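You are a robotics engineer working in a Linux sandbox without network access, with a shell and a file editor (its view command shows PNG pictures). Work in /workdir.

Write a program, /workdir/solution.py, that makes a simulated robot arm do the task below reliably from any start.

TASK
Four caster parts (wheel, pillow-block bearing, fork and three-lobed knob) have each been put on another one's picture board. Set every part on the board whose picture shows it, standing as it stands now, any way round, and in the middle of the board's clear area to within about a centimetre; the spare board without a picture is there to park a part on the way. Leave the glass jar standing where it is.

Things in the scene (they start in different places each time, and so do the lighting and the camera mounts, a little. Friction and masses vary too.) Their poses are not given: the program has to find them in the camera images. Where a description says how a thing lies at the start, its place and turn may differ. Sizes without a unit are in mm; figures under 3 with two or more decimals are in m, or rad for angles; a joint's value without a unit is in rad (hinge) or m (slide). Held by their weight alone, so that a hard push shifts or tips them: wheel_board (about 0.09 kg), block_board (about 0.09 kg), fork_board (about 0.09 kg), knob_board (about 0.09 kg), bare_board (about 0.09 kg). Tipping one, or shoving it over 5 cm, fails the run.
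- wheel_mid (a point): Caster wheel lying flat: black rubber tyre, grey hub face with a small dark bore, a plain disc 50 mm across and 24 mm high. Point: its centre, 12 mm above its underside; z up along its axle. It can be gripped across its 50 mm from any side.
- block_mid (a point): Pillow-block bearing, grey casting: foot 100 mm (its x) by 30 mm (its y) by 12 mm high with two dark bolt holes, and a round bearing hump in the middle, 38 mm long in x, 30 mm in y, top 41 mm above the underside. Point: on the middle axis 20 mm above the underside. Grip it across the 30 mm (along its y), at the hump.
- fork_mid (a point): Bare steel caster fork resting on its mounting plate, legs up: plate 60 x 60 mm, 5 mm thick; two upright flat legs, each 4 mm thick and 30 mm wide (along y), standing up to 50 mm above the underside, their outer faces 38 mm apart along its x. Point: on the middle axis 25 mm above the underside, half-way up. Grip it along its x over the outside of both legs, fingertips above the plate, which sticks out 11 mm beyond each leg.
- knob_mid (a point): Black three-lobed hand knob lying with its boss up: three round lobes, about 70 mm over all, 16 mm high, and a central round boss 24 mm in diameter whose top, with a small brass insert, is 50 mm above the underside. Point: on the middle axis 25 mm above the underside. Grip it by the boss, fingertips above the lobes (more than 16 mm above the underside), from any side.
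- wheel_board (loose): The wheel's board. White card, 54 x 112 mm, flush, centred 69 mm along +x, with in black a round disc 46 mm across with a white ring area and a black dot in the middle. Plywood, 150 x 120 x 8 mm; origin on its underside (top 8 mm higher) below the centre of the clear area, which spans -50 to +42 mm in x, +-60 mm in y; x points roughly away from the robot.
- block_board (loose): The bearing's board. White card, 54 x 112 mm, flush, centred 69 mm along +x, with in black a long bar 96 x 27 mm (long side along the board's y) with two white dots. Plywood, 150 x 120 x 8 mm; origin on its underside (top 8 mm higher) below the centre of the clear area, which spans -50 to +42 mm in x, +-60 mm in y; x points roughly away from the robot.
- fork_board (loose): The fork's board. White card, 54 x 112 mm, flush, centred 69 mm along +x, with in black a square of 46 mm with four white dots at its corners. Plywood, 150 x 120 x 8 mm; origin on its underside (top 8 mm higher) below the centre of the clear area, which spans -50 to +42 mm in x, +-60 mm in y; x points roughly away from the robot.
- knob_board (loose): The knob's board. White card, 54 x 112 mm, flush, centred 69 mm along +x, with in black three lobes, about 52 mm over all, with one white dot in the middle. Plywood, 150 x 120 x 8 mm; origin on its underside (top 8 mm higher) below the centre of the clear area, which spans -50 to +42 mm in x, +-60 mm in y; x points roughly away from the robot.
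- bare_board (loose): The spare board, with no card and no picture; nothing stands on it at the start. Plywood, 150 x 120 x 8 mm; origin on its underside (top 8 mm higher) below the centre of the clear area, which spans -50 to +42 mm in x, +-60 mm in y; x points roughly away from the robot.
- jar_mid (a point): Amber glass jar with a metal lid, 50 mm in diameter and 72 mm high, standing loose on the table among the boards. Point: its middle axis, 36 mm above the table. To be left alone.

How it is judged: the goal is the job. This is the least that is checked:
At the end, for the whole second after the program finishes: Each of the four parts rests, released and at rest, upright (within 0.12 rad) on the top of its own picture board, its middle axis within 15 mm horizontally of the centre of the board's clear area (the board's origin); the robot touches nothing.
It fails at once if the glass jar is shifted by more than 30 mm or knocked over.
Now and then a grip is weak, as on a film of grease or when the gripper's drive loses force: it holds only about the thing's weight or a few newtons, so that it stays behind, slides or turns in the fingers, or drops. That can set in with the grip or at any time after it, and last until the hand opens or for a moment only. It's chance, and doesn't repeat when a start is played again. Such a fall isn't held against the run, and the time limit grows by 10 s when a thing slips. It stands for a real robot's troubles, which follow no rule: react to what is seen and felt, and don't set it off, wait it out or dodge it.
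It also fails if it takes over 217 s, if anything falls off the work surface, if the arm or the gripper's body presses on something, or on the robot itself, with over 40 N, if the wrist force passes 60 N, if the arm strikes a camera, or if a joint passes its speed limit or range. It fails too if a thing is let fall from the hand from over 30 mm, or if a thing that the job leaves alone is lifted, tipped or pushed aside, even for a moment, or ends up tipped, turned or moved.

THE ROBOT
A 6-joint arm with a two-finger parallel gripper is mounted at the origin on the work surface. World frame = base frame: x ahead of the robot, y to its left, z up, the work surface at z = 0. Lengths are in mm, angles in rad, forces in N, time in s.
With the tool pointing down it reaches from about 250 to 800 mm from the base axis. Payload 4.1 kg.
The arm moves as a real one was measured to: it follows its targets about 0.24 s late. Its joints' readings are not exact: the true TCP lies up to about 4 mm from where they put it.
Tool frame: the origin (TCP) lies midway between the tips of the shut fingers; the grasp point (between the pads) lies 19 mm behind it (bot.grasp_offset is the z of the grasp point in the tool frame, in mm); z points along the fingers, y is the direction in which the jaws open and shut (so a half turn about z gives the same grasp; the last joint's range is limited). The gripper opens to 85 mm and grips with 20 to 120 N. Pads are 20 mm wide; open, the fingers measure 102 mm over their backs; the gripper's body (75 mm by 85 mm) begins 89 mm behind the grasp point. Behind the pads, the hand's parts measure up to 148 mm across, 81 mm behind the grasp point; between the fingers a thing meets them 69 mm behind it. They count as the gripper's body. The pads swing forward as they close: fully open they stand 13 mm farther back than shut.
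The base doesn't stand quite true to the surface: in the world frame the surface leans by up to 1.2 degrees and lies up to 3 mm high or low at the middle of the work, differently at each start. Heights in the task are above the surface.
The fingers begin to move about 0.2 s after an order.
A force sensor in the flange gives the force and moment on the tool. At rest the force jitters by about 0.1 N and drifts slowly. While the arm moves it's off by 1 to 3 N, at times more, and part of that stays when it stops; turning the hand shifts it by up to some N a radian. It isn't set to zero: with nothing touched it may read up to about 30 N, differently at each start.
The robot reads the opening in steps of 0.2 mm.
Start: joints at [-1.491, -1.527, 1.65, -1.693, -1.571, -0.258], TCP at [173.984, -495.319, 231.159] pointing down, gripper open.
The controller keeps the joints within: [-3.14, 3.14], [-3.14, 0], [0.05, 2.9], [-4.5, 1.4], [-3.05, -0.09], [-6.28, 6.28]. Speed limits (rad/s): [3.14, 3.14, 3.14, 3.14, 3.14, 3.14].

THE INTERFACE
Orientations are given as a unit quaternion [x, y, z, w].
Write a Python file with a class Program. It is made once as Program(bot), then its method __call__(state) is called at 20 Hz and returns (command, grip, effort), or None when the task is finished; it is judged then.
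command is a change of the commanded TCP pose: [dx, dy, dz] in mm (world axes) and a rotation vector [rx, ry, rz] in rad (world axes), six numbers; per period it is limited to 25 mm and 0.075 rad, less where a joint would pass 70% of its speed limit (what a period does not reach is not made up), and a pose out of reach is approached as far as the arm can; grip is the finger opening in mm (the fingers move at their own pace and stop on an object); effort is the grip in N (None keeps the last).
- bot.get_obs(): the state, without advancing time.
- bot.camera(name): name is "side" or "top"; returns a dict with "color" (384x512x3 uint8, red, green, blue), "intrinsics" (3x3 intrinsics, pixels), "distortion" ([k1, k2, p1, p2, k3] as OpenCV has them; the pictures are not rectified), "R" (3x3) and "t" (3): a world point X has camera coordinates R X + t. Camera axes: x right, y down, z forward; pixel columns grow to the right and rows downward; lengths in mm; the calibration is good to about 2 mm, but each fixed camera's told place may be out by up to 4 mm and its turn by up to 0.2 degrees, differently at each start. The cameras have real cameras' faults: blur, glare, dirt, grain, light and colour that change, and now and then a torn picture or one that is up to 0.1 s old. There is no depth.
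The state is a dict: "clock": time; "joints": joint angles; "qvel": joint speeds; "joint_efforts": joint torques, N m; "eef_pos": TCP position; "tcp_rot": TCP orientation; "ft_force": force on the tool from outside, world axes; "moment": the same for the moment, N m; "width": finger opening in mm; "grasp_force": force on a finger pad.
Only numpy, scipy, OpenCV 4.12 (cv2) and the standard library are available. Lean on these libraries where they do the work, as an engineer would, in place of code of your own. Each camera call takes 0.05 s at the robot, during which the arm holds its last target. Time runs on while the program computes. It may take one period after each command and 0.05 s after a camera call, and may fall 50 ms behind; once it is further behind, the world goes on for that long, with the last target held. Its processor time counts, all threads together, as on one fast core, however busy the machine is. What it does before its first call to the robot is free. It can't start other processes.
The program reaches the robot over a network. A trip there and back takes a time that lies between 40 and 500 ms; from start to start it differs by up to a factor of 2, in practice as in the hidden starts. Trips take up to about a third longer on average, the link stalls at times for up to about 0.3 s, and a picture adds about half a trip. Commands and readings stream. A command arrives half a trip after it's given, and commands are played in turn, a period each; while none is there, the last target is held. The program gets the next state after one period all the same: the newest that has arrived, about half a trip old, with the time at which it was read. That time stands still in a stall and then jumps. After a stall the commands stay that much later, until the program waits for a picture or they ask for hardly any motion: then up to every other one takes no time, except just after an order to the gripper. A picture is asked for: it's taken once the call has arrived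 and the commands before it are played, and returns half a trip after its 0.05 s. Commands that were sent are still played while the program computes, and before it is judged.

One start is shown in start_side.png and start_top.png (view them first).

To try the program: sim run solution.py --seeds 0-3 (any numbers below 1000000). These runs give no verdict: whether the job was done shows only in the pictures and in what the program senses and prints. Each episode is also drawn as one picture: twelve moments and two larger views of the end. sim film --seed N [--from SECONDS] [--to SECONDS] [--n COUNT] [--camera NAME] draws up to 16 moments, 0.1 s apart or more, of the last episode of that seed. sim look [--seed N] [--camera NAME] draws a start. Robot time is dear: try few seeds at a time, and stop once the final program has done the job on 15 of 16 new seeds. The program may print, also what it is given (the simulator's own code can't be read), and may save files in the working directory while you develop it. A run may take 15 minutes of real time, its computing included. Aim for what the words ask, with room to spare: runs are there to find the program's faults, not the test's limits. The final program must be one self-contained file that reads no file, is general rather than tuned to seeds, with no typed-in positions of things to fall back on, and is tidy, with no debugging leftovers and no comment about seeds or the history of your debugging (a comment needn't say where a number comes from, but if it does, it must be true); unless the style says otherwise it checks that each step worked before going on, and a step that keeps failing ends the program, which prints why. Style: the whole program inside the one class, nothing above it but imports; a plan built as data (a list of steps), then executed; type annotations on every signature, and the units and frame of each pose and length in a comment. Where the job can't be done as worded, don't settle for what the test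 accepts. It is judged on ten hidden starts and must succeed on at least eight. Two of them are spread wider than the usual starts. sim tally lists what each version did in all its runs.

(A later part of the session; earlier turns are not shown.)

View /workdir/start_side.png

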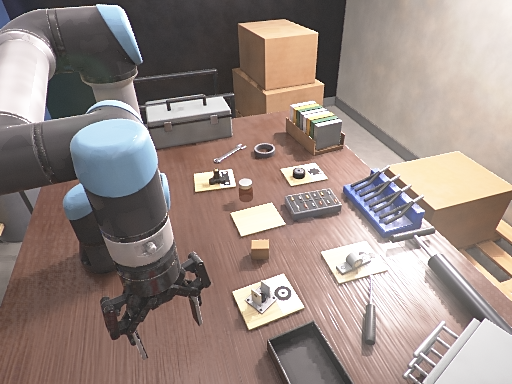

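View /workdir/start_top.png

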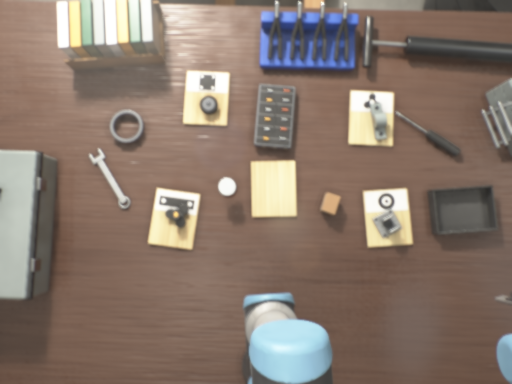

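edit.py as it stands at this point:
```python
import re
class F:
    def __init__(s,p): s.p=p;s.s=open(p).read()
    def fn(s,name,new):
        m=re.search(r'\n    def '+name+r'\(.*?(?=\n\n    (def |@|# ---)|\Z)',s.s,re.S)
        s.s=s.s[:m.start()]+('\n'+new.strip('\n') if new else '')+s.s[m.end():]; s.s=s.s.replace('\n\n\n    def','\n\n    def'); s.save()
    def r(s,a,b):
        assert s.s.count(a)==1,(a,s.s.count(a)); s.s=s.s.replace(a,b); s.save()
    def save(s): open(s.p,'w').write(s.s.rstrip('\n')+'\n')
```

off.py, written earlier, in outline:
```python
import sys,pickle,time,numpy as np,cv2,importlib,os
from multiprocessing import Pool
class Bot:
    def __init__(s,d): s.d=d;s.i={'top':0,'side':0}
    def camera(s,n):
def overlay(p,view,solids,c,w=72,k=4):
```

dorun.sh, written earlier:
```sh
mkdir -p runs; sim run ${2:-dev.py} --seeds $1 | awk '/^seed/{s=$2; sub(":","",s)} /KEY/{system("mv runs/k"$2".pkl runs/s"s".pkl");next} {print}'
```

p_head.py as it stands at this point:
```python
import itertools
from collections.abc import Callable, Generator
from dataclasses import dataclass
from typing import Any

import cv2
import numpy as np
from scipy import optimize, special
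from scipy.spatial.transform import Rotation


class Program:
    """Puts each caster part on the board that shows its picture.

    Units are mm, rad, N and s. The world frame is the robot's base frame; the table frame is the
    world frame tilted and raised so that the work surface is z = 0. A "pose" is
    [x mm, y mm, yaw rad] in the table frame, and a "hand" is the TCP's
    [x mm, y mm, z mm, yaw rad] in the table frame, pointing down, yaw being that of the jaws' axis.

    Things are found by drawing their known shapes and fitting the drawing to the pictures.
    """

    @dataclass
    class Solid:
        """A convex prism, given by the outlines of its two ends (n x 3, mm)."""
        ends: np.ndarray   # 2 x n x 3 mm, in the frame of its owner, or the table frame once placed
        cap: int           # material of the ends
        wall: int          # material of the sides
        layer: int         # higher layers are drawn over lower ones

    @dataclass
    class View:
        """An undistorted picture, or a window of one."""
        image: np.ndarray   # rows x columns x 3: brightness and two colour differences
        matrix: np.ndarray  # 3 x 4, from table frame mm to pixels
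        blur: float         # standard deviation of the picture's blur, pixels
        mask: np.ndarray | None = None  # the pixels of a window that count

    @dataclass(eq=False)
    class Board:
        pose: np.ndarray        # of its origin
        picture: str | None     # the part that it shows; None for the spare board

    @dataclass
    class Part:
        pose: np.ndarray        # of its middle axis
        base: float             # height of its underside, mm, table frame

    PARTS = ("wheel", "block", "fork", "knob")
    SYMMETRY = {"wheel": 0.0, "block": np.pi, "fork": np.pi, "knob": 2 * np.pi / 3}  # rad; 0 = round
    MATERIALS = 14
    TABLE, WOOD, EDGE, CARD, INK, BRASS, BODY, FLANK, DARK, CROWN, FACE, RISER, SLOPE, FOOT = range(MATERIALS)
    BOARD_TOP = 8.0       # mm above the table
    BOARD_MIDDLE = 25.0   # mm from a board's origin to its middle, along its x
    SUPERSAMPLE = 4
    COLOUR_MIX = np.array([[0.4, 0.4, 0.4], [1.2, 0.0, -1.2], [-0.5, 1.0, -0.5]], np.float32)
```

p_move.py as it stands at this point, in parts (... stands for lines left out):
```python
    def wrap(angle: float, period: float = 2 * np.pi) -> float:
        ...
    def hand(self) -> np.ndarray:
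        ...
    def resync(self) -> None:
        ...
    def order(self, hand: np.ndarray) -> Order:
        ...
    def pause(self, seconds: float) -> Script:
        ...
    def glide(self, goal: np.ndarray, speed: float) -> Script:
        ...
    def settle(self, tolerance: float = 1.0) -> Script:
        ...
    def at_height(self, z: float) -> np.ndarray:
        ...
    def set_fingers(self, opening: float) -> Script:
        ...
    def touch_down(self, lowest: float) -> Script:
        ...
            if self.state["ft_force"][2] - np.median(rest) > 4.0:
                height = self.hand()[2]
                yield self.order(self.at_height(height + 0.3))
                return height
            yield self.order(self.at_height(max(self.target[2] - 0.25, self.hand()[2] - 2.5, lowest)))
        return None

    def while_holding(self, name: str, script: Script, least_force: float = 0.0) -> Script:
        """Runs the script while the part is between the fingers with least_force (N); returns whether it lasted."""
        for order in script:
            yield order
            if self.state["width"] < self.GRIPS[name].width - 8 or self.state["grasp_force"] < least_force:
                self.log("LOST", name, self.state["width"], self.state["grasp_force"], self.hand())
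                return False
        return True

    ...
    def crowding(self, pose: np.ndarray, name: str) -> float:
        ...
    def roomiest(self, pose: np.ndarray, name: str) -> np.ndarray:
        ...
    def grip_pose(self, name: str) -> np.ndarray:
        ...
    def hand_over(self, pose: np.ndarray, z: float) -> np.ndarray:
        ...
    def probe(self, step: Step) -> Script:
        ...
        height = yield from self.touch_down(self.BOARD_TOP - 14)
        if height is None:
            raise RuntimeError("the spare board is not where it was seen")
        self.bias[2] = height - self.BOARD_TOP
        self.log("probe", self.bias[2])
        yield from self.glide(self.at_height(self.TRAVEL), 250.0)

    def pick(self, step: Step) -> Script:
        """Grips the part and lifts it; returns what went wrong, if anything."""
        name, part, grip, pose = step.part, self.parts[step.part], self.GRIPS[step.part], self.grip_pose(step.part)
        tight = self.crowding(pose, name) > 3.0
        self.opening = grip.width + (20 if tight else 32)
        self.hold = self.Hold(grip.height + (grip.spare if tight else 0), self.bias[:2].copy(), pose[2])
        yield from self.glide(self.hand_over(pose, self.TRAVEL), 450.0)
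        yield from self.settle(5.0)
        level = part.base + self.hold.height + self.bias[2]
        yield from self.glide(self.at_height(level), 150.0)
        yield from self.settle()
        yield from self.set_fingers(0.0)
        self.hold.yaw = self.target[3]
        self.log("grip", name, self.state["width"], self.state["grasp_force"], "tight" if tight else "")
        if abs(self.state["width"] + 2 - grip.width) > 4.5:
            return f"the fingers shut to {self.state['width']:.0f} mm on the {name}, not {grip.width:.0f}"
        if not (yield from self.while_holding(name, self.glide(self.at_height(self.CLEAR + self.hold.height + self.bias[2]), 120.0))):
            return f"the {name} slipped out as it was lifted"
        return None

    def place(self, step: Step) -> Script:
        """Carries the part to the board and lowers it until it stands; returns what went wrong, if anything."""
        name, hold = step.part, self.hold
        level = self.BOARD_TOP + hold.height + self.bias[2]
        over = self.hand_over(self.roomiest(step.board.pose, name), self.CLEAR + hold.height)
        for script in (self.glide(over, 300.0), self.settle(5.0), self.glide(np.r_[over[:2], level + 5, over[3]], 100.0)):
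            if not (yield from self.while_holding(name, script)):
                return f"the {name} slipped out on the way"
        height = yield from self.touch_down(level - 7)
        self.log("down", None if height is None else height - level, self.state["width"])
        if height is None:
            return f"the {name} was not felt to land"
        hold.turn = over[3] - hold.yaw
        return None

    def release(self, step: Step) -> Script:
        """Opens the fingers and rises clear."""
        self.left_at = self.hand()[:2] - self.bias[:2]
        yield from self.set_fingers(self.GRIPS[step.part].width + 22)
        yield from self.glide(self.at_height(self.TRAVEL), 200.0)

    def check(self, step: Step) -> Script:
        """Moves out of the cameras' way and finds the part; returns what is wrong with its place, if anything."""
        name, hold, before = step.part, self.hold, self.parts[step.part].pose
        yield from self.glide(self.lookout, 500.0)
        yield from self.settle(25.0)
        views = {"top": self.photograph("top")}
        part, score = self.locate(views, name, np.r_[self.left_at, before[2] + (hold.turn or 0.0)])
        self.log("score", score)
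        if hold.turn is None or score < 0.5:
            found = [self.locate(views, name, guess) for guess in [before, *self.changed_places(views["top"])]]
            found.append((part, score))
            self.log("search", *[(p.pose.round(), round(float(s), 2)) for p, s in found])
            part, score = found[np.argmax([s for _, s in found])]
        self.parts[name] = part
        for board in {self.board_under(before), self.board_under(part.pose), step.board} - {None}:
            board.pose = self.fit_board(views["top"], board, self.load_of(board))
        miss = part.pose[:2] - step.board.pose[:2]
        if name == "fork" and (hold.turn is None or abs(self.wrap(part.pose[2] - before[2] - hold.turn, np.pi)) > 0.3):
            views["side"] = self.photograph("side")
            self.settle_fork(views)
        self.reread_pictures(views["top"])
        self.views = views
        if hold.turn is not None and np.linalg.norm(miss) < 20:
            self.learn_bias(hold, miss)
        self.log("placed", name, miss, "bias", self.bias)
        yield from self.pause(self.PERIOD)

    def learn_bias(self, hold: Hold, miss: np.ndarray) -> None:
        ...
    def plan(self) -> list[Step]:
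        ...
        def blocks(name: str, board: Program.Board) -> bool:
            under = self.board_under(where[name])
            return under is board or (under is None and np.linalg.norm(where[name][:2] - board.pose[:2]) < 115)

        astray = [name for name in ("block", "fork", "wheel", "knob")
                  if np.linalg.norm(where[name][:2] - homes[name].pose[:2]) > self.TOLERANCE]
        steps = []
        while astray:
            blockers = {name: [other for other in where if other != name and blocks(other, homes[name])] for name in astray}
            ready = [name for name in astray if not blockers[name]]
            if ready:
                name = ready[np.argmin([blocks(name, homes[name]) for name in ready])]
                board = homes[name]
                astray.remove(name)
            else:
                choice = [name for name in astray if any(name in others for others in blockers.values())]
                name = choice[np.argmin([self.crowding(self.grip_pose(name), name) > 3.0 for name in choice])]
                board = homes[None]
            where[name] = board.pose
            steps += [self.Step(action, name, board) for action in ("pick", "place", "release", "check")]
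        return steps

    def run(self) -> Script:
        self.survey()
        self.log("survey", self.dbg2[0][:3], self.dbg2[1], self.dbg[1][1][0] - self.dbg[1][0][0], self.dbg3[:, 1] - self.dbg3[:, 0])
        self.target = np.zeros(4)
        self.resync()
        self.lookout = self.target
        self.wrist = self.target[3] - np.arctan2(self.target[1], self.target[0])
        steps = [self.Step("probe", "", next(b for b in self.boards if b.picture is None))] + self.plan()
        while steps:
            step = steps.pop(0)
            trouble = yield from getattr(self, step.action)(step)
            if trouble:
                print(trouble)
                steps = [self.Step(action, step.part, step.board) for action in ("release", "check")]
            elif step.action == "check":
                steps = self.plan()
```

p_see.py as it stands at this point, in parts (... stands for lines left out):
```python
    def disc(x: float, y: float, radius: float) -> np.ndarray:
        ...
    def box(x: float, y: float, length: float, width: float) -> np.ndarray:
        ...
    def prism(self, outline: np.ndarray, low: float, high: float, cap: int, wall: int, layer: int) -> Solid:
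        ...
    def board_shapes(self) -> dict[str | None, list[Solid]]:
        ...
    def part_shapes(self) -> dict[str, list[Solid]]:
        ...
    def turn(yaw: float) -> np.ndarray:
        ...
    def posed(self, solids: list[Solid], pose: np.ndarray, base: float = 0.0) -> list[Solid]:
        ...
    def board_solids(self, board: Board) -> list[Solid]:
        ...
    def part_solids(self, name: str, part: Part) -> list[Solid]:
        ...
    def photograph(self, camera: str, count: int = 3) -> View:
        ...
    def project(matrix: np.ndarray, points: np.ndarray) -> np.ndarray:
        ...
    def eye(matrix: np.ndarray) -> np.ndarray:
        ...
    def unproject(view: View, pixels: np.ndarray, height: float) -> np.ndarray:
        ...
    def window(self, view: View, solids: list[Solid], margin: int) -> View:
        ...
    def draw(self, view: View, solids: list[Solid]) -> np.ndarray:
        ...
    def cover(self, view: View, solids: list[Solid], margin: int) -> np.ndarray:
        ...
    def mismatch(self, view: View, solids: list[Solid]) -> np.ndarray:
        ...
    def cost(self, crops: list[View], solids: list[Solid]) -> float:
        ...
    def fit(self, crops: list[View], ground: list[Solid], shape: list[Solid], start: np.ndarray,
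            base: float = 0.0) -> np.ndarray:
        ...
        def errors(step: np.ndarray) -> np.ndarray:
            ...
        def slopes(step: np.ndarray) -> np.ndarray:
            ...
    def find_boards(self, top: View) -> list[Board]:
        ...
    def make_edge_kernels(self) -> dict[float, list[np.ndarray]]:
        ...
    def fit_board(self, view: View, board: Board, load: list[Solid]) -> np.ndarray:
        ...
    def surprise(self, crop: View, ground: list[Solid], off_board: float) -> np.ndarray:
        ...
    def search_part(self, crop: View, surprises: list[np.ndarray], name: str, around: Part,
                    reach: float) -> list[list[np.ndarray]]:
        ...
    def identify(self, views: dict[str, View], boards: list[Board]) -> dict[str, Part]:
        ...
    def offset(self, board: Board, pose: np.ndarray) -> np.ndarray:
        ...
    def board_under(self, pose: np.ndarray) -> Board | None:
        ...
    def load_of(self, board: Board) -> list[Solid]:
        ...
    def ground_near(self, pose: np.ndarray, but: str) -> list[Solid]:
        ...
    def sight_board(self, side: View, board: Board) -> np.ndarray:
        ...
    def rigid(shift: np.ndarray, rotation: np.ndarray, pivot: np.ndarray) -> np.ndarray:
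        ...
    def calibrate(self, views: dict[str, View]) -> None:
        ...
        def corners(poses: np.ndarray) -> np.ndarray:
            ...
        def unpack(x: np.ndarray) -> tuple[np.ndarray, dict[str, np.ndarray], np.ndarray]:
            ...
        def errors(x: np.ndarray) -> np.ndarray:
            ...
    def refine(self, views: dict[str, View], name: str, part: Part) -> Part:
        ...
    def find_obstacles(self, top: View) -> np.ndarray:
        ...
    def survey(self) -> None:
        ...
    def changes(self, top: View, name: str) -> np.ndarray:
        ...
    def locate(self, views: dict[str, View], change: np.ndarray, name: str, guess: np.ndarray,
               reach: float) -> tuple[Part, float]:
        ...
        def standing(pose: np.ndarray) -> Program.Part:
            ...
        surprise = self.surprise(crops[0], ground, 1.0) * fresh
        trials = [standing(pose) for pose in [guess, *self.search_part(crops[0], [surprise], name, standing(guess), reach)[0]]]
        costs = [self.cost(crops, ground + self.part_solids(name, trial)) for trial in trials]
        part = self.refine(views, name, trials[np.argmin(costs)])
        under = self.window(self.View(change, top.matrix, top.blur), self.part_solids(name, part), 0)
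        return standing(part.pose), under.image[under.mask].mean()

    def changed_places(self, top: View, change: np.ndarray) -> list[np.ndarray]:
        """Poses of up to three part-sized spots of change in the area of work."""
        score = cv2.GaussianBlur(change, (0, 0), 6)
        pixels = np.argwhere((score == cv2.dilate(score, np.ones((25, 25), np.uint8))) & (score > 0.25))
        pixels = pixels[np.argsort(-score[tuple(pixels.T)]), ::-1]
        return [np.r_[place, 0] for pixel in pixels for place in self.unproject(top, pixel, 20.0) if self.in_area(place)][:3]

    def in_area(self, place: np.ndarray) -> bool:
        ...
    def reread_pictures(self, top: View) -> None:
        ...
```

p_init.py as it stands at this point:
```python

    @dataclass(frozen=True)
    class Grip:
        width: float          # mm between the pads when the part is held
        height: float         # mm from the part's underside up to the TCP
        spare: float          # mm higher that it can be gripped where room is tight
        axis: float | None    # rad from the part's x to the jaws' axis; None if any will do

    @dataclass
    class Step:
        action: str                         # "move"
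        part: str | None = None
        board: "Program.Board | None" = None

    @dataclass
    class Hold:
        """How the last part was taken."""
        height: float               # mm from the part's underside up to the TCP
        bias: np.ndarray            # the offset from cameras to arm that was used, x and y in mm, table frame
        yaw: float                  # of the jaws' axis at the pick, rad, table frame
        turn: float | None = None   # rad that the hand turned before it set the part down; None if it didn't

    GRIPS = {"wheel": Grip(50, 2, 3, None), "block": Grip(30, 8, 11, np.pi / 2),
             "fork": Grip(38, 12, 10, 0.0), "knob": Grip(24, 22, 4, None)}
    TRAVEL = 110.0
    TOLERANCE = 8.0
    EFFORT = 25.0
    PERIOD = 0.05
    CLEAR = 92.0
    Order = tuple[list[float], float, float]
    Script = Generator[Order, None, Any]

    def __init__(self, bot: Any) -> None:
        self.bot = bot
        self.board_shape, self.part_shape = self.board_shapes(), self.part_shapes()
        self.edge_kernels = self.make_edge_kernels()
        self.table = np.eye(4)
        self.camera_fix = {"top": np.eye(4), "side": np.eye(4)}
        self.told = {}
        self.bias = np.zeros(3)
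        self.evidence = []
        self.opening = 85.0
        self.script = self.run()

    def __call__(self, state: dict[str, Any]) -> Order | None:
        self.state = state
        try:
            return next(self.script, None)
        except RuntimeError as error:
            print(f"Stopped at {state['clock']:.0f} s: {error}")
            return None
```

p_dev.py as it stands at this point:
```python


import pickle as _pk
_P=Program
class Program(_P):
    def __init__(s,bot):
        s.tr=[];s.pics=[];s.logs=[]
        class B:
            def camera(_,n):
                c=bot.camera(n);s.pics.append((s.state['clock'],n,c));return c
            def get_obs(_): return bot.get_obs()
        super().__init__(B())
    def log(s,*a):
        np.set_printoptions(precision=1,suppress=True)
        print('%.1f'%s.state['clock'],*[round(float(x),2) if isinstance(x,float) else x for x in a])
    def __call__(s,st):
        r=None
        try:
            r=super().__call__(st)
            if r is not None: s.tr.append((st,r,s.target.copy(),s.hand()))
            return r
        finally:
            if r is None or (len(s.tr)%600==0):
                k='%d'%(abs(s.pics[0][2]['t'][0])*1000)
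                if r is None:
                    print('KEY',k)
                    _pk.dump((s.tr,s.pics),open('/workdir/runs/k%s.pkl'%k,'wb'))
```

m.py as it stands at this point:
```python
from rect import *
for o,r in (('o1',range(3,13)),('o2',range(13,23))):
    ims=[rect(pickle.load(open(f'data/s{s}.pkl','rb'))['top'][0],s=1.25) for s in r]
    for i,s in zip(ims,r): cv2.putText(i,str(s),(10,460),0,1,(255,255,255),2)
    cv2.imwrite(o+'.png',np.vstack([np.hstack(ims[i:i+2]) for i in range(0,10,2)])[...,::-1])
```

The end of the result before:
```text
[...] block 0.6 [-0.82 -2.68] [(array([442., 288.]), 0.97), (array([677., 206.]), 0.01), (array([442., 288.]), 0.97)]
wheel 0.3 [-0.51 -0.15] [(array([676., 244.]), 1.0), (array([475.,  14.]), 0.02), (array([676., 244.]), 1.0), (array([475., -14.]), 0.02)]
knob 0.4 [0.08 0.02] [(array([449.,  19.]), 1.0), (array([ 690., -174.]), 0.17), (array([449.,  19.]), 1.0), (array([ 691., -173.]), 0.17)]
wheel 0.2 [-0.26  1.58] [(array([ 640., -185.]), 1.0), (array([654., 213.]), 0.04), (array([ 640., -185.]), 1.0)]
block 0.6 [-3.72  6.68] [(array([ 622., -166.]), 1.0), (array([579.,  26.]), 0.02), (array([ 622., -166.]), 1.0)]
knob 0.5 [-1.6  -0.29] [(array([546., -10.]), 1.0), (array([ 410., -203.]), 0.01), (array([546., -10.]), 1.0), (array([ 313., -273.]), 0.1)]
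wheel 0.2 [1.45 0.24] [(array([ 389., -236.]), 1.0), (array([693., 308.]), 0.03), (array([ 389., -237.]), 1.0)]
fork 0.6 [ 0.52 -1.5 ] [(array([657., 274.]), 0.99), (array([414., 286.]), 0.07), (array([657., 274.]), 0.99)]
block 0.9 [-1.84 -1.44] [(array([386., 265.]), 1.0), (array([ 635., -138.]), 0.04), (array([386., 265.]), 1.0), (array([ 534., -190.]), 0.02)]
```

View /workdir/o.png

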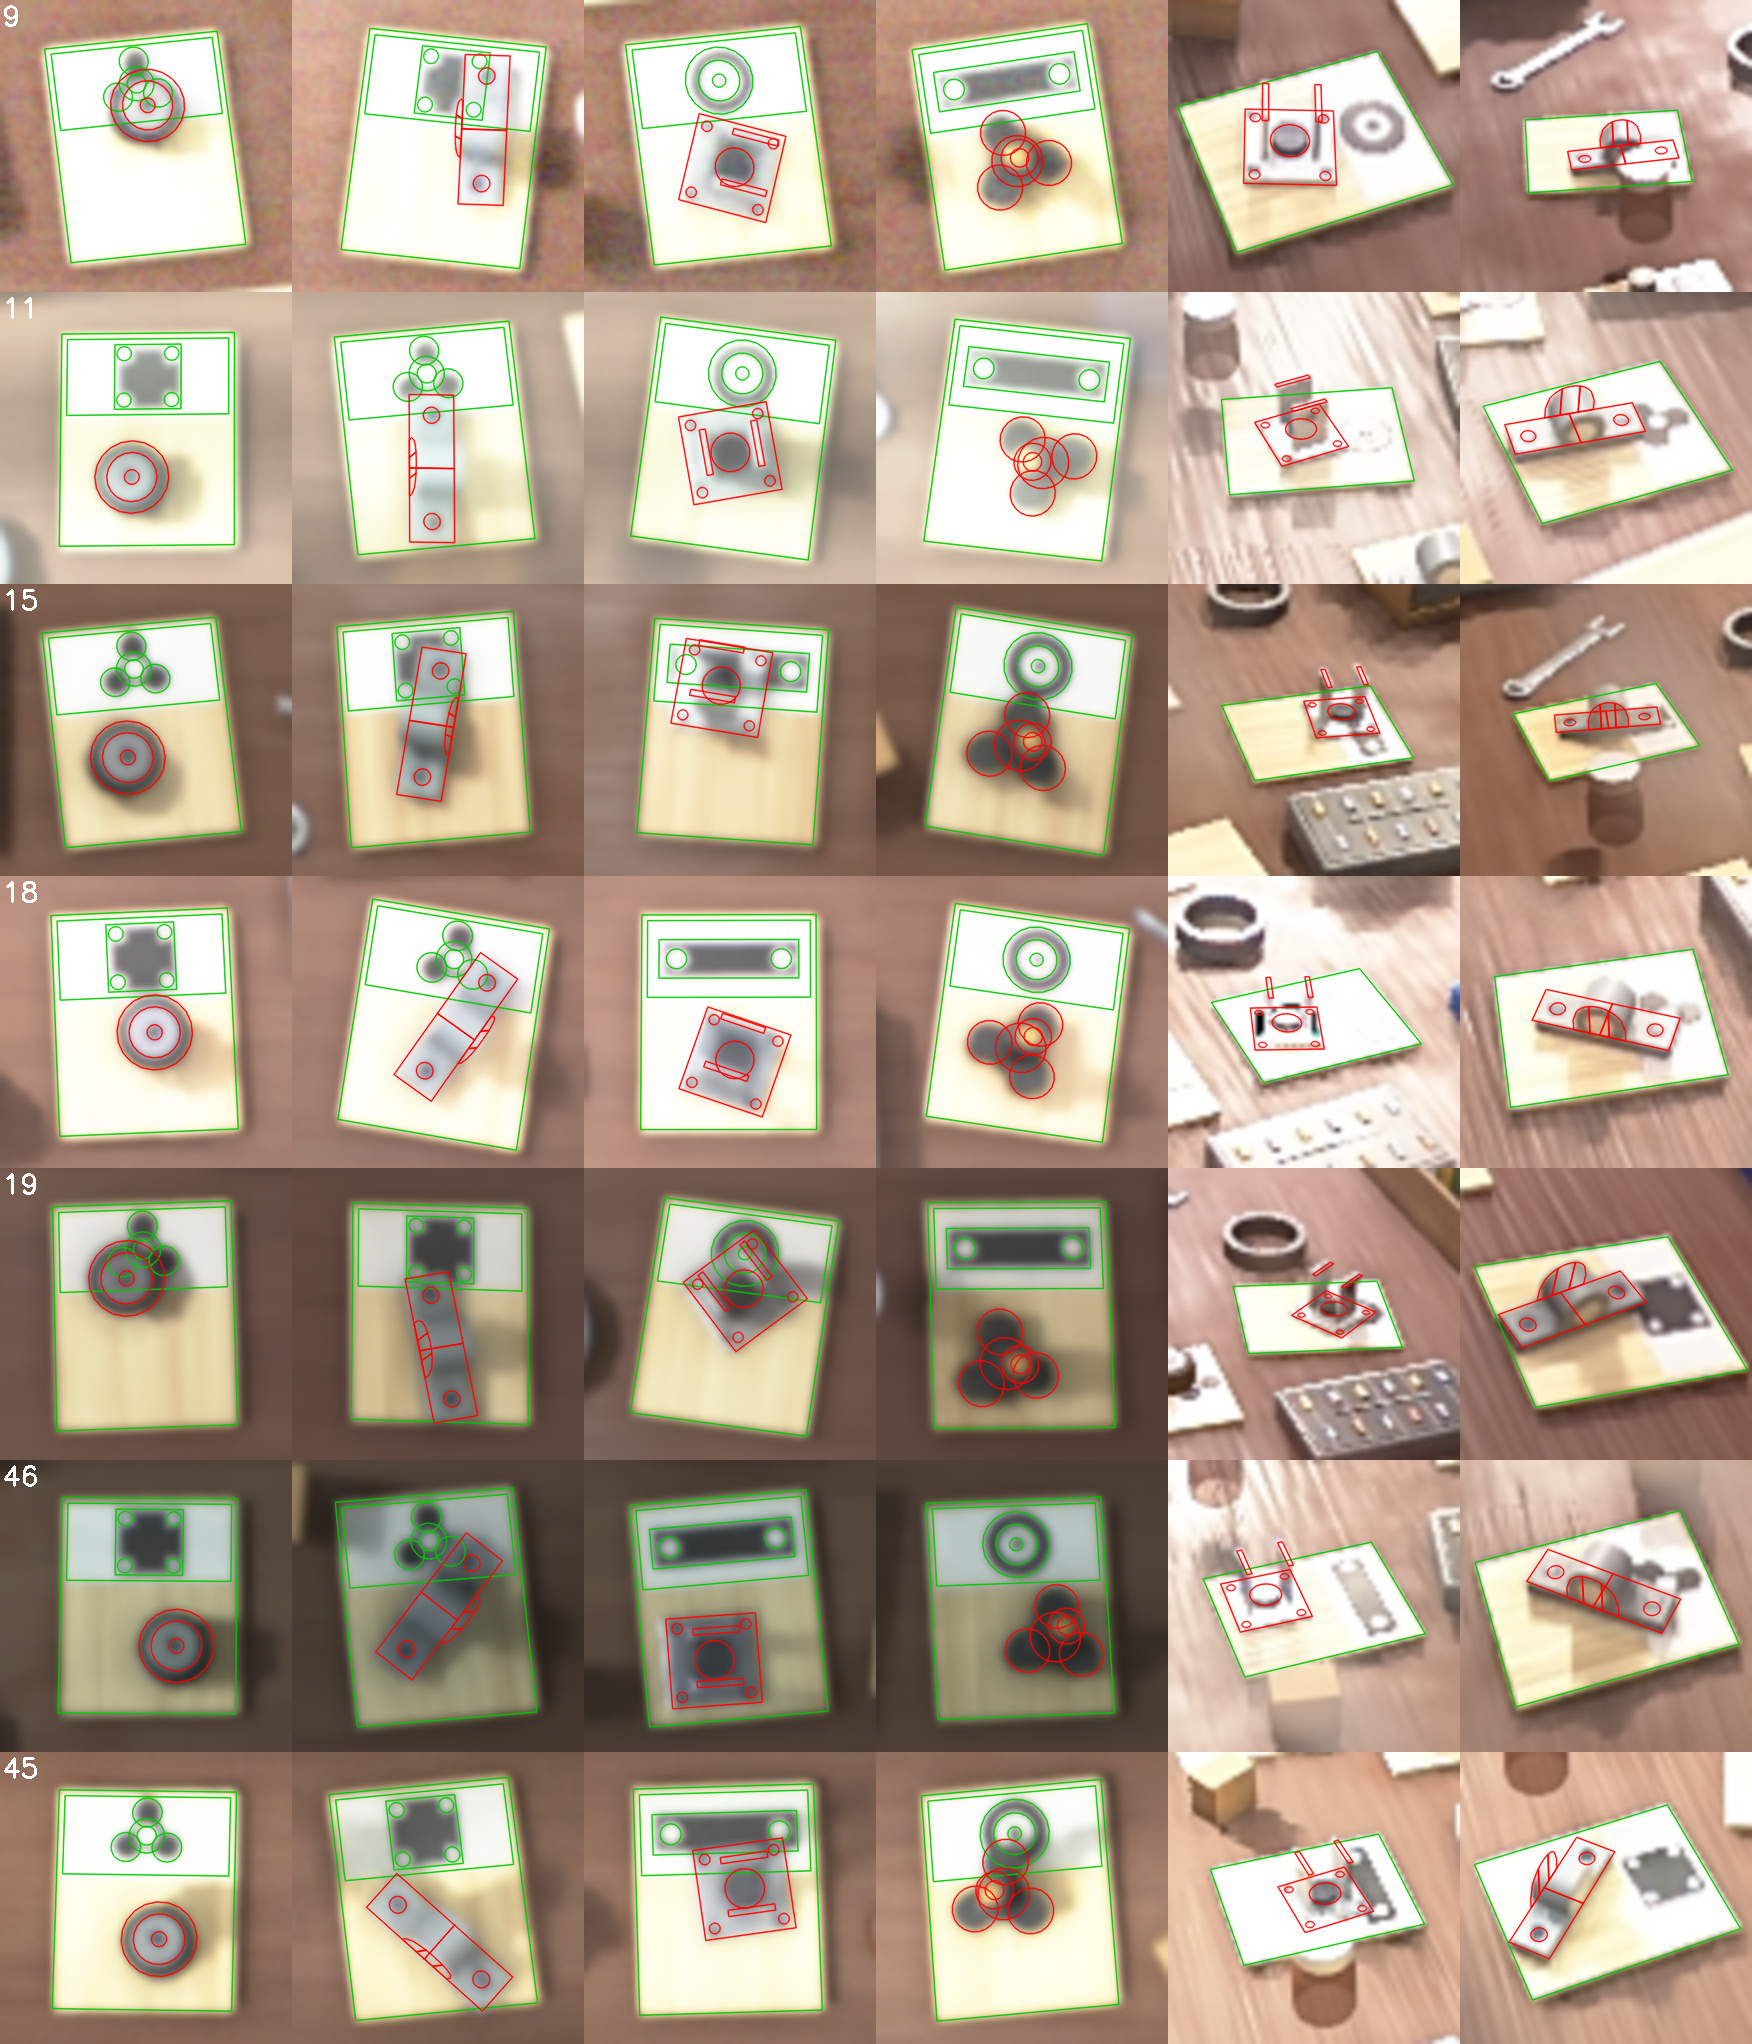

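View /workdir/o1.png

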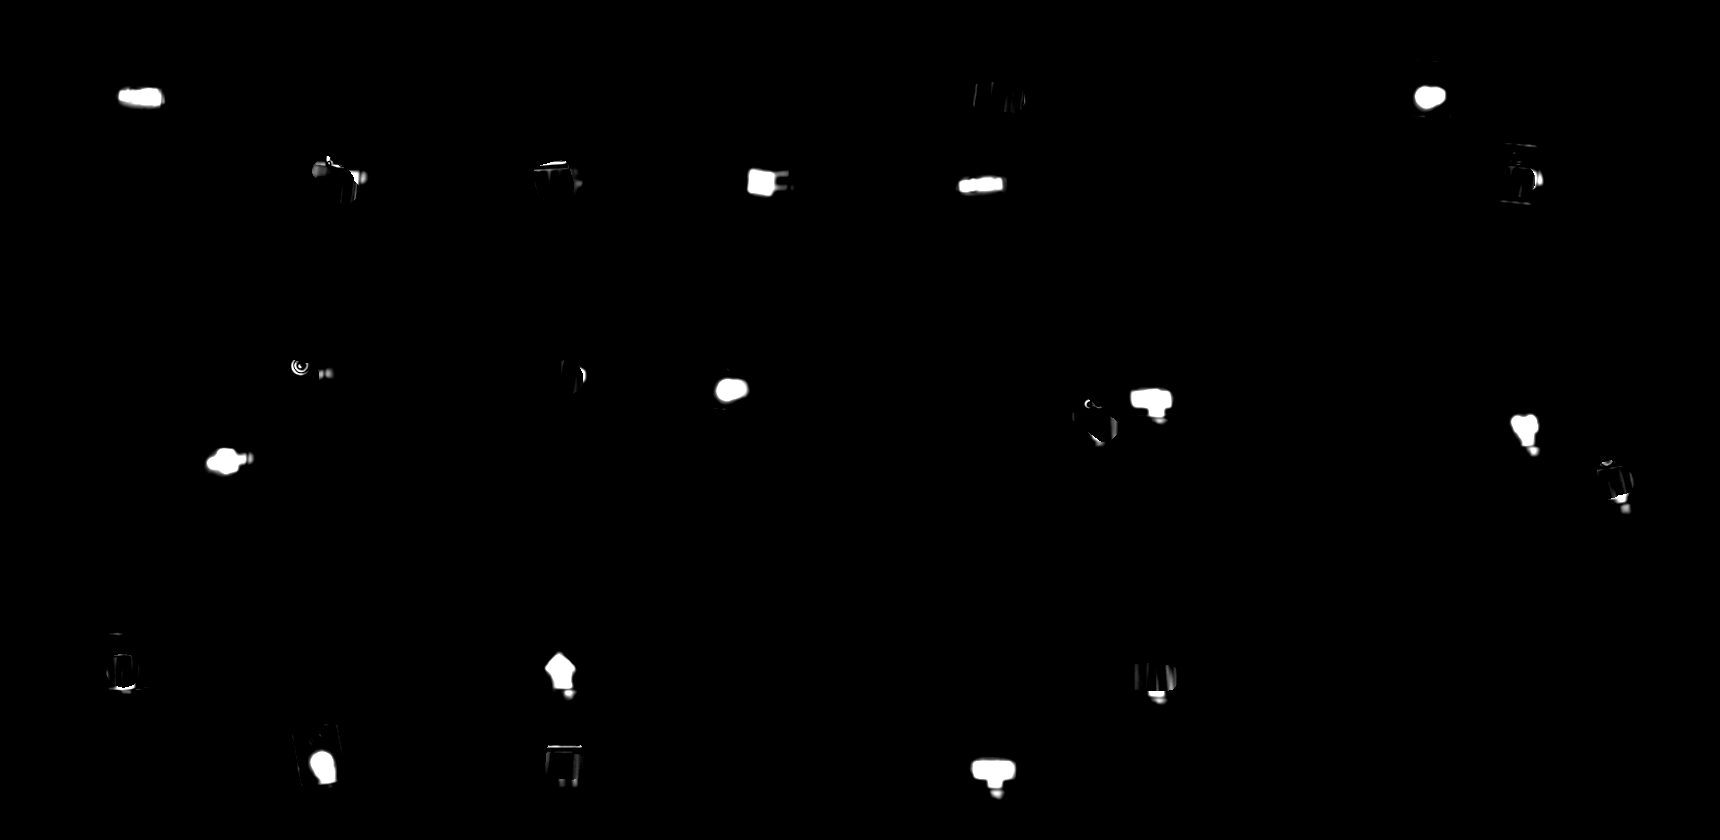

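```bash
cd /workdir; python3 - <<'E'
from edit import F
h=F('p_head.py')
h.r("from scipy import optimize, special","from scipy import optimize, spatial")
h.r("from collections.abc import Callable, Generator","from collections import Counter\nfrom collections.abc import Generator")
f=F('p_move.py')
f.fn('glide','''
    def follow(self, path: np.ndarray, speed: float) -> Script:
        """Moves along a path of hands (n x 4), starting and stopping smoothly, at up to speed (mm/s)."""
        way = np.r_[0, np.cumsum(np.linalg.norm(np.diff(path[:, :3], axis=0), axis=1) + 1e-6)]
        swing = np.abs(np.diff(np.arctan2(path[:, 1], path[:, 0]))).sum()
        turning = max(abs(path[-1, 3] - path[0, 3]), swing) / self.TURN_SPEED
        seconds = max(np.pi / 2 * max(way[-1] / speed, turning), np.sqrt(5 * way[-1] / self.ACCELERATION))
        for phase in np.linspace(0, np.pi, int(seconds / self.PERIOD) + 2)[1:]:
            yield self.order(np.array([np.interp(way[-1] * (1 - np.cos(phase)) / 2, way, values) for values in path.T]))

    def glide(self, goal: np.ndarray, speed: float) -> Script:
        """Moves to the goal hand on an arc about the base, at up to speed (mm/s)."""
        start, end = ([np.hypot(h[0], h[1]), np.arctan2(h[1], h[0]), h[2], h[3]] for h in (self.target, goal))
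        radius, bearing, z, yaw = np.linspace(start, end, 60).T
        yield from self.follow(np.c_[radius * np.cos(bearing), radius * np.sin(bearing), z, yaw], speed)
''')
f.fn('settle','''
    def settle(self, tolerance: float) -> Script:
        """Waits until the arm is within tolerance (mm) of its target, making up any motion that was cut short."""
        goal = self.target
        for _ in range(3):
            for _ in range(round(2.5 / self.PERIOD)):
                miss = self.hand() - goal
                if np.linalg.norm(miss[:3]) < tolerance and abs(miss[3]) < 0.01 + tolerance / 100:
                    return
                yield self.order(goal)
            self.log("resync", miss)
            self.resync()
            yield from self.glide(goal, 100.0)
        raise RuntimeError(f"the arm does not get to {goal[:3].round()} mm")
''')
f.s=f.s.replace("self.settle()","self.settle(1.0)").replace("> 4.0:","> 2.5:")
f.fn('crowding','''
    def things(self, but: str) -> np.ndarray:
        """Points (n x 2, mm, table frame) of the obstacles and of all parts but the named one."""
        return np.vstack([self.obstacles] + [self.disc(*part.pose[:2], 35) for name, part in self.parts.items() if name != but])

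    def crowding(self, pose: np.ndarray, name: str) -> float:
        """How closely things other than the named part stand to open fingers at pose, the jaws along its yaw."""
        local = np.abs((self.things(name) - pose[:2]) @ self.turn(pose[2])[:2, :2])
        return np.exp(-np.linalg.norm(np.maximum(local - [70, 20], 0), axis=1) / 10).sum()

    def route(self, name: str, goal: np.ndarray) -> np.ndarray:
        """A path of hands to the goal that is short and, where it can, doesn't carry the part over other things."""
        line = np.linspace(self.target, goal, 60)
        along = np.linspace(0, 1, len(line))[:, None]
        sideways = self.turn(np.arctan2(*(goal - self.target)[1::-1]))[:2, 1]
        origins = np.array([board.pose[:2] for board in self.boards] + [self.target[:2], goal[:2]])
        tree, best = spatial.KDTree(self.things(name)), (np.inf, line)
        for first, second in itertools.product(range(-360, 361, 60), repeat=2):
            curve = line[:, :2] + 3 * along * (1 - along) * (first * (1 - along) + second * along) * sideways
            allowed = (curve[:, 0] > 220) & (np.linalg.norm(curve, axis=1) > 290) \\
                & (curve[:, 0] <= max(line[:, 0].max(), 600)) & (np.abs(curve[:, 1]) <= np.abs(origins[:, 1]).max())
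            hazard = special.expit((55 - tree.query(curve[1:], distance_upper_bound=150)[0]) / 12)
            cost = np.linalg.norm(np.diff(curve, axis=0), axis=1) @ (0.25 + hazard)
            if cost < best[0] and (allowed[1:-1].all() or first == second == 0):
                best = cost, np.c_[curve, line[:, 2:]]
        return best[1]
''')
h.r("optimize, spatial","optimize, spatial, special")
f.fn('pick','''
    def pick(self, step: Step) -> Script:
        """Grips the part and lifts it; returns what went wrong, if anything."""
        name, grip, pose = step.part, self.GRIPS[step.part], self.grip_pose(step.part)
        tight = self.crowding(pose, name) > self.TIGHT
        level = self.BOARD_TOP + grip.height + (grip.spare if tight else 0)
        over = self.hand_over(pose, self.TRAVEL)
        self.hold = self.Hold(level - self.parts[name].base, self.bias[:2].copy(), over[3])
        self.opening = grip.width + (22 if tight else 32)
        yield from self.glide(over, self.FREE_SPEED)
        yield from self.settle(5.0)
        yield from self.glide(self.at_height(level + self.bias[2]), self.LIFT_SPEED)
        yield from self.settle(1.0)
        yield from self.set_fingers(0.0)
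        self.log("grip", name, self.state["width"], self.state["grasp_force"], "tight" if tight else "")
        if abs(self.state["width"] - grip.width) > 5:
            return f"the fingers shut to {self.state['width']:.0f} mm on the {name}, not to {grip.width:.0f}"
        if self.state["grasp_force"] < self.EFFORT / 2:
            return f"the grip on the {name} is weak"
        lift = self.glide(self.at_height(self.CLEAR + self.hold.height + self.bias[2]), self.LIFT_SPEED)
        if not (yield from self.while_holding(name, lift, self.settle(25.0))):
            return f"the {name} slipped out as it was lifted"
        return None
''')
f.fn('while_holding','''
    def while_holding(self, name: str, *scripts: Script) -> Script:
        """Runs the scripts in turn while the part is between the fingers; returns whether it stayed there."""
        for order in itertools.chain(*scripts):
            yield order
            if self.state["width"] < self.GRIPS[name].width - 8:
                self.log("LOST", name, self.state["width"], self.state["grasp_force"], self.hand())
                return False
        return True
''')
f.fn('place','''
    def place(self, step: Step) -> Script:
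        """Carries the part to the board and lowers it until it stands; returns what went wrong, if anything."""
        name, hold = step.part, self.hold
        over = self.hand_over(self.roomiest(step.board.pose, name), self.CLEAR + hold.height)
        level = self.BOARD_TOP + hold.height + self.bias[2]
        carry = self.follow(self.route(name, over), self.CARRY_SPEED)
        lower = self.glide(np.r_[over[:2], level + 6, over[3]], self.LIFT_SPEED)
        if not (yield from self.while_holding(name, carry, self.settle(5.0), lower)):
            return f"the {name} slipped out on the way"
        height = yield from self.touch_down(level - 11)
        self.log("down", None if height is None else height - level, self.state["width"], self.state["grasp_force"])
        if height is None:
            return f"the {name} was not felt to land"
        hold.turn = over[3] - hold.yaw
        return None
''')
f.fn('check','''
    def check(self, step: Step) -> Script:
        """Moves out of the cameras' way and finds the part that was handled and the boards it was on."""
        name, hold, before = step.part, self.hold, self.parts[step.part].pose
        yield from self.glide(self.lookout, self.FREE_SPEED)
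        yield from self.settle(25.0)
        part, views = self.seek(name, np.r_[hold.left_at, before[2] + (hold.turn or 0.0)], hold.turn is not None)
        self.parts[name], self.views = part, views
        for board in {self.board_under(before), self.board_under(part.pose), step.board} - {None}:
            board.pose = self.fit_board(views["top"], board, self.load_of(board))
        self.reread_pictures(views["top"])
        miss = part.pose[:2] - step.board.pose[:2]
        if hold.turn is not None and np.linalg.norm(miss) < 20:
            self.learn_bias(hold, miss)
        self.log("placed", name, miss, "bias", self.bias)
        yield from self.pause(self.PERIOD)
''')
f.r("        self.left_at = self.hand()","        self.hold.left_at = self.hand()")
f.s=f.s.replace("450.0)","self.FREE_SPEED)").replace("name) > 3.0 for","name) > self.TIGHT for")
f.fn('run','''
    def run(self) -> Script:
        """Surveys, plans and executes; the rest of the plan is made anew from what each check finds."""
        self.survey()
        self.log("survey", self.dbg2[0][:3], self.dbg2[1], self.dbg[1][1][0] - self.dbg[1][0][0], np.diff(self.dbg3))
        self.resync()
        self.lookout = self.target
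        self.wrist = self.target[3] - np.arctan2(self.target[1], self.target[0])
        steps = [self.Step("probe", "", next(b for b in self.boards if b.picture is None))] + self.plan()
        tries = Counter()
        while steps:
            step = steps.pop(0)
            if step.action == "pick":
                tries[step.part] += 1
                if tries[step.part] > self.TRIES:
                    raise RuntimeError(f"the {step.part} is still not in its place after {self.TRIES} tries")
                if self.state["clock"] > self.deadline - self.MOVE_TIME:
                    raise RuntimeError(f"there is no time left to move the {step.part}")
            trouble = yield from getattr(self, step.action)(step)
            if trouble:
                print(f"At {self.state['clock']:.0f} s {trouble}.")
                steps = [self.Step(action, step.part, step.board) for action in ("release", "check")]
            elif step.action == "check":
                steps = self.plan()
        print(f"Done at {self.state['clock']:.0f} s: each part was seen in the middle of its own board.")
''')
f=F('p_see.py')
f.r("    def changed_places(",'''    def seek(self, name: str, left_at: np.ndarray, set_down: bool) -> tuple[Part, dict[str, View]]:
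        """The part, which left the hand at the pose left_at, and the views that it was found in."""
        for _ in range(2):
            views = {"top": self.photograph("top"), "side": self.photograph("side", 1)}
            change = self.changes(views["top"], name)
            found = [self.locate(views, change, name, left_at, 20.0)] if set_down else []
            if not found or found[0][1] < 0.7:
                guesses = [left_at, *self.changed_places(views["top"], change)]
                found += [self.locate(views, change, name, guess, 40.0) for guess in guesses]
            self.log("seek", *[(p.pose.round(1), round(float(s), 2)) for p, s in found])
            part, presence = found[np.argmax([presence for _, presence in found])]
            if presence > 0.4 and self.in_area(part.pose):
                return part, views
        raise RuntimeError(f"the {name} is not to be seen within reach")

    def changed_places(''')
f=F('p_init.py')
f.r("    GRIPS = {","        left_at: np.ndarray | None = None\n    GRIPS = {")
f.r("EFFORT = 25.0","""EFFORT = 20.0
    TURN_SPEED = 1.3
    ACCELERATION = 1250.0
    FREE_SPEED, CARRY_SPEED, LIFT_SPEED = 520.0, 350.0, 130.0
    TIGHT = 3.0
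    TRIES = 6
    MOVE_TIME = 15.0""")
f.r("        self.opening = 85.0","        self.opening = 85.0\n        self.target = np.zeros(4)\n        self.deadline = 217.0")
E
cat > p_dev.py <<'E'


import pickle as _pk
_P=Program
class Program(_P):
    def __init__(s,bot):
        s.tr=[];s.pics=[];s.k=None
        class B:
            def camera(_,n):
                c=bot.camera(n);s.pics.append((s.state['clock'],n,c))
                if s.k is None:
                    s.k='%d'%(abs(c['t'][0])*1000);print('KEY',s.k);s.f=open('/workdir/runs/k%s.pkl'%s.k,'wb')
                _pk.dump(('pic',s.pics[-1]),s.f);s.f.flush()
                return c
        super().__init__(B())
    def log(s,*a):
        np.set_printoptions(precision=1,suppress=True)
        print('%.1f'%s.state['clock'],*[round(float(x),2) if isinstance(x,float) else x for x in a])
    def __call__(s,st):
        r=super().__call__(st)
        if r is not None: _pk.dump(('tr',(st,r,s.target.copy(),s.hand())),s.f);s.f.flush()
        return r
E
cat > ld.py <<'E'
import pickle
def load(s):
    f=open(f'runs/s{s}.pkl','rb');tr=[];pics=[]
    while True:
        try: k,v=pickle.load(f)
        except Exception: return tr,pics
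        (tr if k=='tr' else pics).append(v)
E
sed -i "s/^tr,_=.*/from ld import load\ntr,_=load(sys.argv[1])/" tr.py
cat > b.sh <<'E'
cat p_head.py p_init.py p_see.py p_move.py > per.py; cat per.py p_dev.py > dev.py
E
bash b.sh
cat > stay.py <<'E'
from off import *
def one(s):
    p=Program(Bot(pickle.load(open(f'data/s{s}.pkl','rb'))));p.log=lambda *a:0;p.survey();o=[];e=[]
    for n in p.PARTS:
        q=p.parts[n];v=p.views;ch=p.changes(v['top'],n)
        r,sc=p.locate(v,ch,n,q.pose+[8,-8,0],40.);o.append(sc);e.append(np.linalg.norm(r.pose[:2]-q.pose[:2]))
    im=p.views['top'].image.clip(0,255).astype(np.uint8);p.wrist=0;st=p.plan()[::4];t=time.process_time()
    for k in st:
        p.target=np.r_[p.parts[k.part].pose[:2],100,0];path=p.route(k.part,np.r_[k.board.pose[:2],100,0])
        cv2.polylines(im,[p.project(p.views['top'].matrix,np.c_[path[:,:2],np.full(60,30)]).astype(np.int32)],False,(0,255,0))
        p.parts[k.part]=p.Part(k.board.pose,8.)
    return np.array(o),np.array(e),len(st),round(time.process_time()-t,2),im[40:290,60:460]
R=Pool(4).map(one,range(48))
for s,r in enumerate(R):
    if r[0].min()<.85 or r[1].max()>2: print(s,*r[:4])
cv2.imwrite('o.png',np.vstack([np.hstack([r[4] for r in R[k:k+4]]) for k in range(0,12,4)])[...,::-1])
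E
OMP_NUM_THREADS=1 python3 stay.py
```

View /workdir/o.png

```text
4 [0.96 0.92 0.95 0.79] [0.18 0.08 0.44 0.23] 6 0.09
9 [0.67 0.48 0.57 0.89] [0.11 1.32 1.15 0.58] 5 0.08
11 [0.86 0.61 0.67 0.76] [0.14 0.25 0.73 0.27] 6 0.08
14 [0.96 0.89 0.88 0.81] [0.08 0.12 0.32 4.96] 5 0.07
15 [0.95 0.87 0.81 0.91] [0.08 0.08 0.1  0.05] 6 0.08
18 [0.89 0.76 0.72 0.96] [0.37 0.08 0.45 0.14] 5 0.08
19 [0.89 0.93 0.88 0.79] [0.17 0.11 0.58 0.17] 5 0.08
22 [0.91 0.97 0.9  0.76] [0.06 0.19 0.18 0.16] 6 0.09
25 [0.96 0.94 0.96 0.82] [0.04 0.11 0.19 0.37] 5 0.08
26 [0.82 0.98 0.92 0.88] [0.42 0.32 0.35 0.04] 6 0.08
32 [0.54 0.85 0.84 0.86] [0.01 0.46 0.24 0.08] 6 0.08
37 [0.87 0.48 0.77 0.98] [0.05 3.3  0.42 0.26] 6 0.08
38 [0.95 0.94 0.97 0.97] [0.11 0.13 2.15 1.35] 5 0.08
39 [0.8  0.79 0.93 0.93] [0.2  0.21 0.04 0.07] 5 0.08
41 [0.88 0.94 0.77 0.9 ] [0.09 0.29 0.21 0.07] 6 0.09
44 [0.79 0.9  0.94 0.94] [0.08 0.29 0.02 0.03] 6 0.1
45 [0.93 0.88 0.83 0.97] [0.09 0.06 0.12 0.6 ] 6 0.09
46 [0.95 0.91 0.93 0.81] [0.11 1.49 0.47 0.33] 5 0.08
47 [0.88 0.86 0.62 0.89] [0.08 0.09 0.07 0.16] 5 0.07
```

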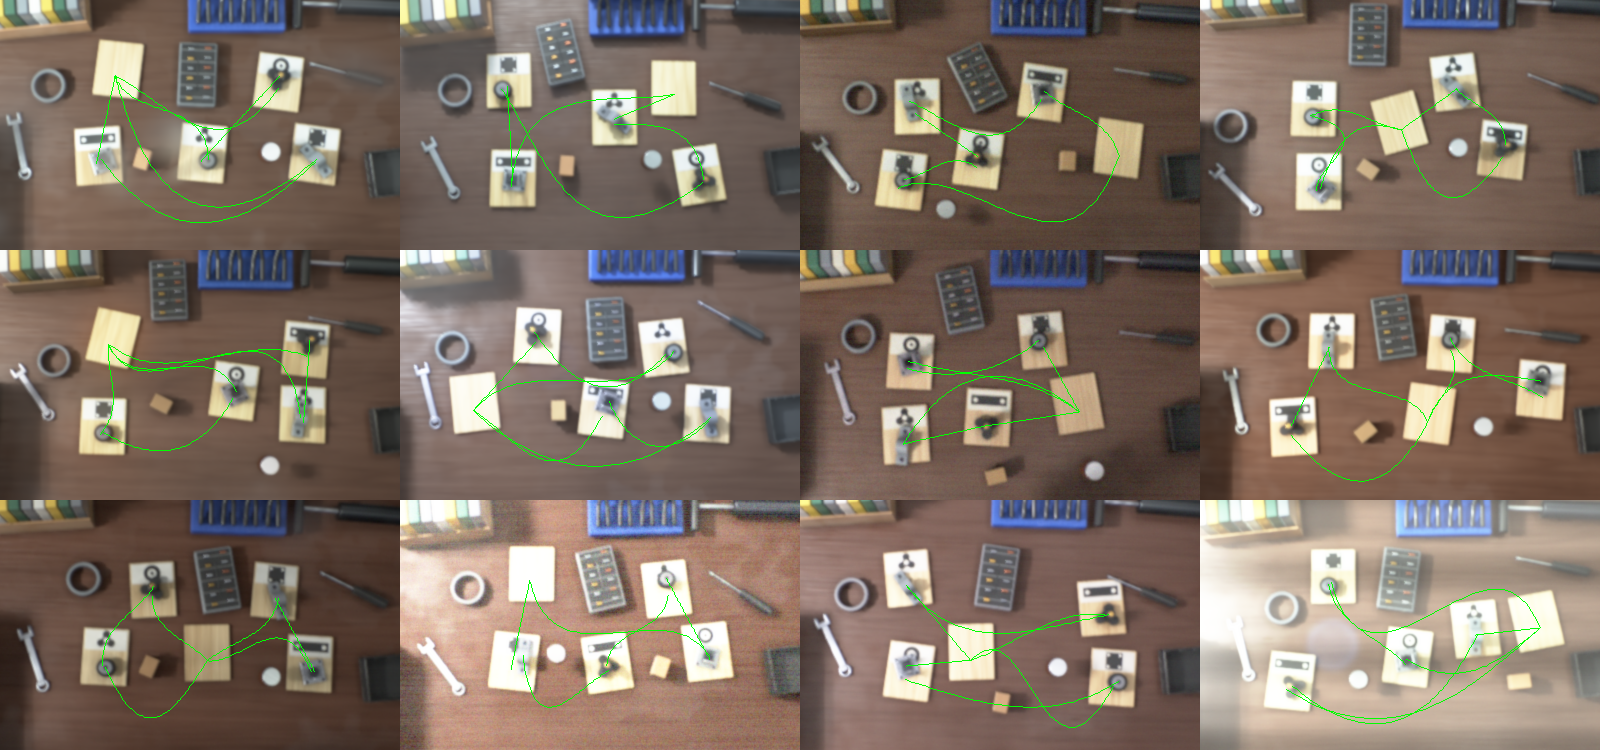

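```bash
cd /workdir; python3 - <<'E'
from edit import F
f=F('p_see.py')
f.r("np.argmax([presence for _, presence in found])]","np.argmax([presence - 0.05 * k for k, (_, presence) in enumerate(found)])]")
f.r("presence > 0.4","presence > 0.35")
E
bash b.sh; cat dev.py > exp.py; cat >> exp.py <<'E'
    def touch_down(s,lowest):
        h=yield from super().touch_down(lowest)
        if h is not None and s.state['width']>10 and s.state['width']<45:
            yield from s.pause(.6)
            yield s.order(s.at_height(h+1)); yield from s.pause(.8)
            f0=s.state['ft_force'][2];out=[]
            for k in range(1,8):
                yield s.order(s.at_height(h-k)); yield from s.pause(.7)
                out.append(round(s.state['ft_force'][2]-f0))
                if out[-1]>38: break
            print('PRESS',out)
            yield s.order(s.at_height(s.target[2]+3));yield from s.pause(.5)
        return h
E
bash dorun.sh 7 exp.py & bash dorun.sh 9 > o9.txt; wait; cat o9.txt
```

```text
seed 7: ran (175.78 s, 8.07 s of it while the program computed)
  peaks (forces smoothed over 0.04 s; joint_speed as a share of its limit): {'wrist_N': 55.9, 'joint_speed': 0.59}
  printed:
    0.0 survey [-0.1  1.2 -0.6] 4.14 0.82 [[0.9]]
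    14.7 probe 0.17
    20.0 grip block 29.07 20.82 
    PRESS [23, 46]
    30.3 down 0.12 29.07 20.43
    34.9 seek (array([418.2, -22. ,   1.5]), 0.98)
    34.9 placed block [-2.8  5.8] bias [ 3.1 -2.5  0.2]
    42.7 grip knob 22.61 20.55 
    43.6 LOST knob 0.17 0.0 [404.5 323.4  70.6   0. ]
    At 44 s the knob slipped out as it was lifted.
    48.2 seek (array([400.2, 325.1,   0.1]), 0.98) (array([400.2, 325.1,   0.1]), 0.98)
    48.2 placed knob [-209.6   88.5] bias [ 3.1 -2.5  0.2]
    56.1 grip knob 22.61 20.48 
    PRESS [11, 21, 31, 41]
    67.3 down 0.17 22.61 21.06
    72.2 seek (array([609.2, 239.2,   0.1]), 1.0)
    72.2 placed knob [-0.6  2.1] bias [ 3.4 -2.2  0.2]
    79.9 grip block 29.07 20.6 
    PRESS [20, 38, 55]
    91.2 down 0.26 29.07 20.45
    96.2 seek (array([373.7, 320.7,   1.6]), 0.89)
    96.2 placed block [-2. -5.] bias [ 3.9 -1.6  0.2]
    102.3 grip fork 37.23 21.17 
    103.2 LOST fork 28.22 0.0 [ 539.5 -321.8   60.3   -3.4]
    At 103 s the fork slipped out as it was lifted.
    105.4 seek (array([ 538.3, -320.9,    2.9]), 0.89) (array([ 538.2, -320.9,    2.9]), 0.89)
    105.4 placed fork [ 116.6 -292.4] bias [ 3.9 -1.6  0.2]
    111.8 grip fork 37.23 21.38 
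    PRESS [18, 39]
    123.9 down 0.98 37.23 20.96
    128.5 seek (array([421.7, -31. ,   3. ]), 0.98)
    128.5 placed fork [-0.1 -2.5] bias [ 4.1 -0.6  0.2]
    136.3 grip wheel 48.28 20.79 
    145.0 down 0.06 48.28 21.43
    148.0 seek (array([ 495.7, -322.2,    0. ]), 1.0)
    148.0 placed wheel [2.3 2.2] bias [ 3.6 -1.1  0.2]
    155.6 grip fork 37.23 21.39 
    PRESS [11, 20, 32, 44]
    169.1 down 0.17 37.23 21.97
    172.7 seek (array([613.1, -87.5,  -0.1]), 1.0)
    172.7 placed fork [ 0.6 -2.9] bias [ 3.6 -0.6  0.2]
    Done at 174 s: each part was seen in the middle of its own board.
seed 7 drawn, picture: /workdir/pics/film_63_7.png
1 run
seed 9: ran (40.19 s, 6.86 s of it while the program computed)
  peaks (forces smoothed over 0.04 s; joint_speed as a share of its limit): {'wrist_N': 13.0, 'joint_speed': 0.29}
  printed:
    0.0 survey [-0.  -0.2  0.7] 3.75 0.3 [[0.7]]
    14.8 probe -3.49
    21.9 grip fork 37.23 21.34 
    31.0 down -3.09 37.23 21.68
    35.5 seek (array([674.4, 217.5,   2.8]), 0.27) (array([674.4, 217.5,   2.8]), 0.27) (array([674.3, 217.4,   2.8]), 0.27)
    35.5 seek (array([674.4, 217.4,   2.8]), 0.27) (array([674.4, 217.4,   2.8]), 0.27) (array([674.2, 217.3,   2.8]), 0.28)
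    Stopped at 35 s: the fork is not to be seen within reach
seed 9 drawn, picture: /workdir/pics/film_64_9.png
1 run
```

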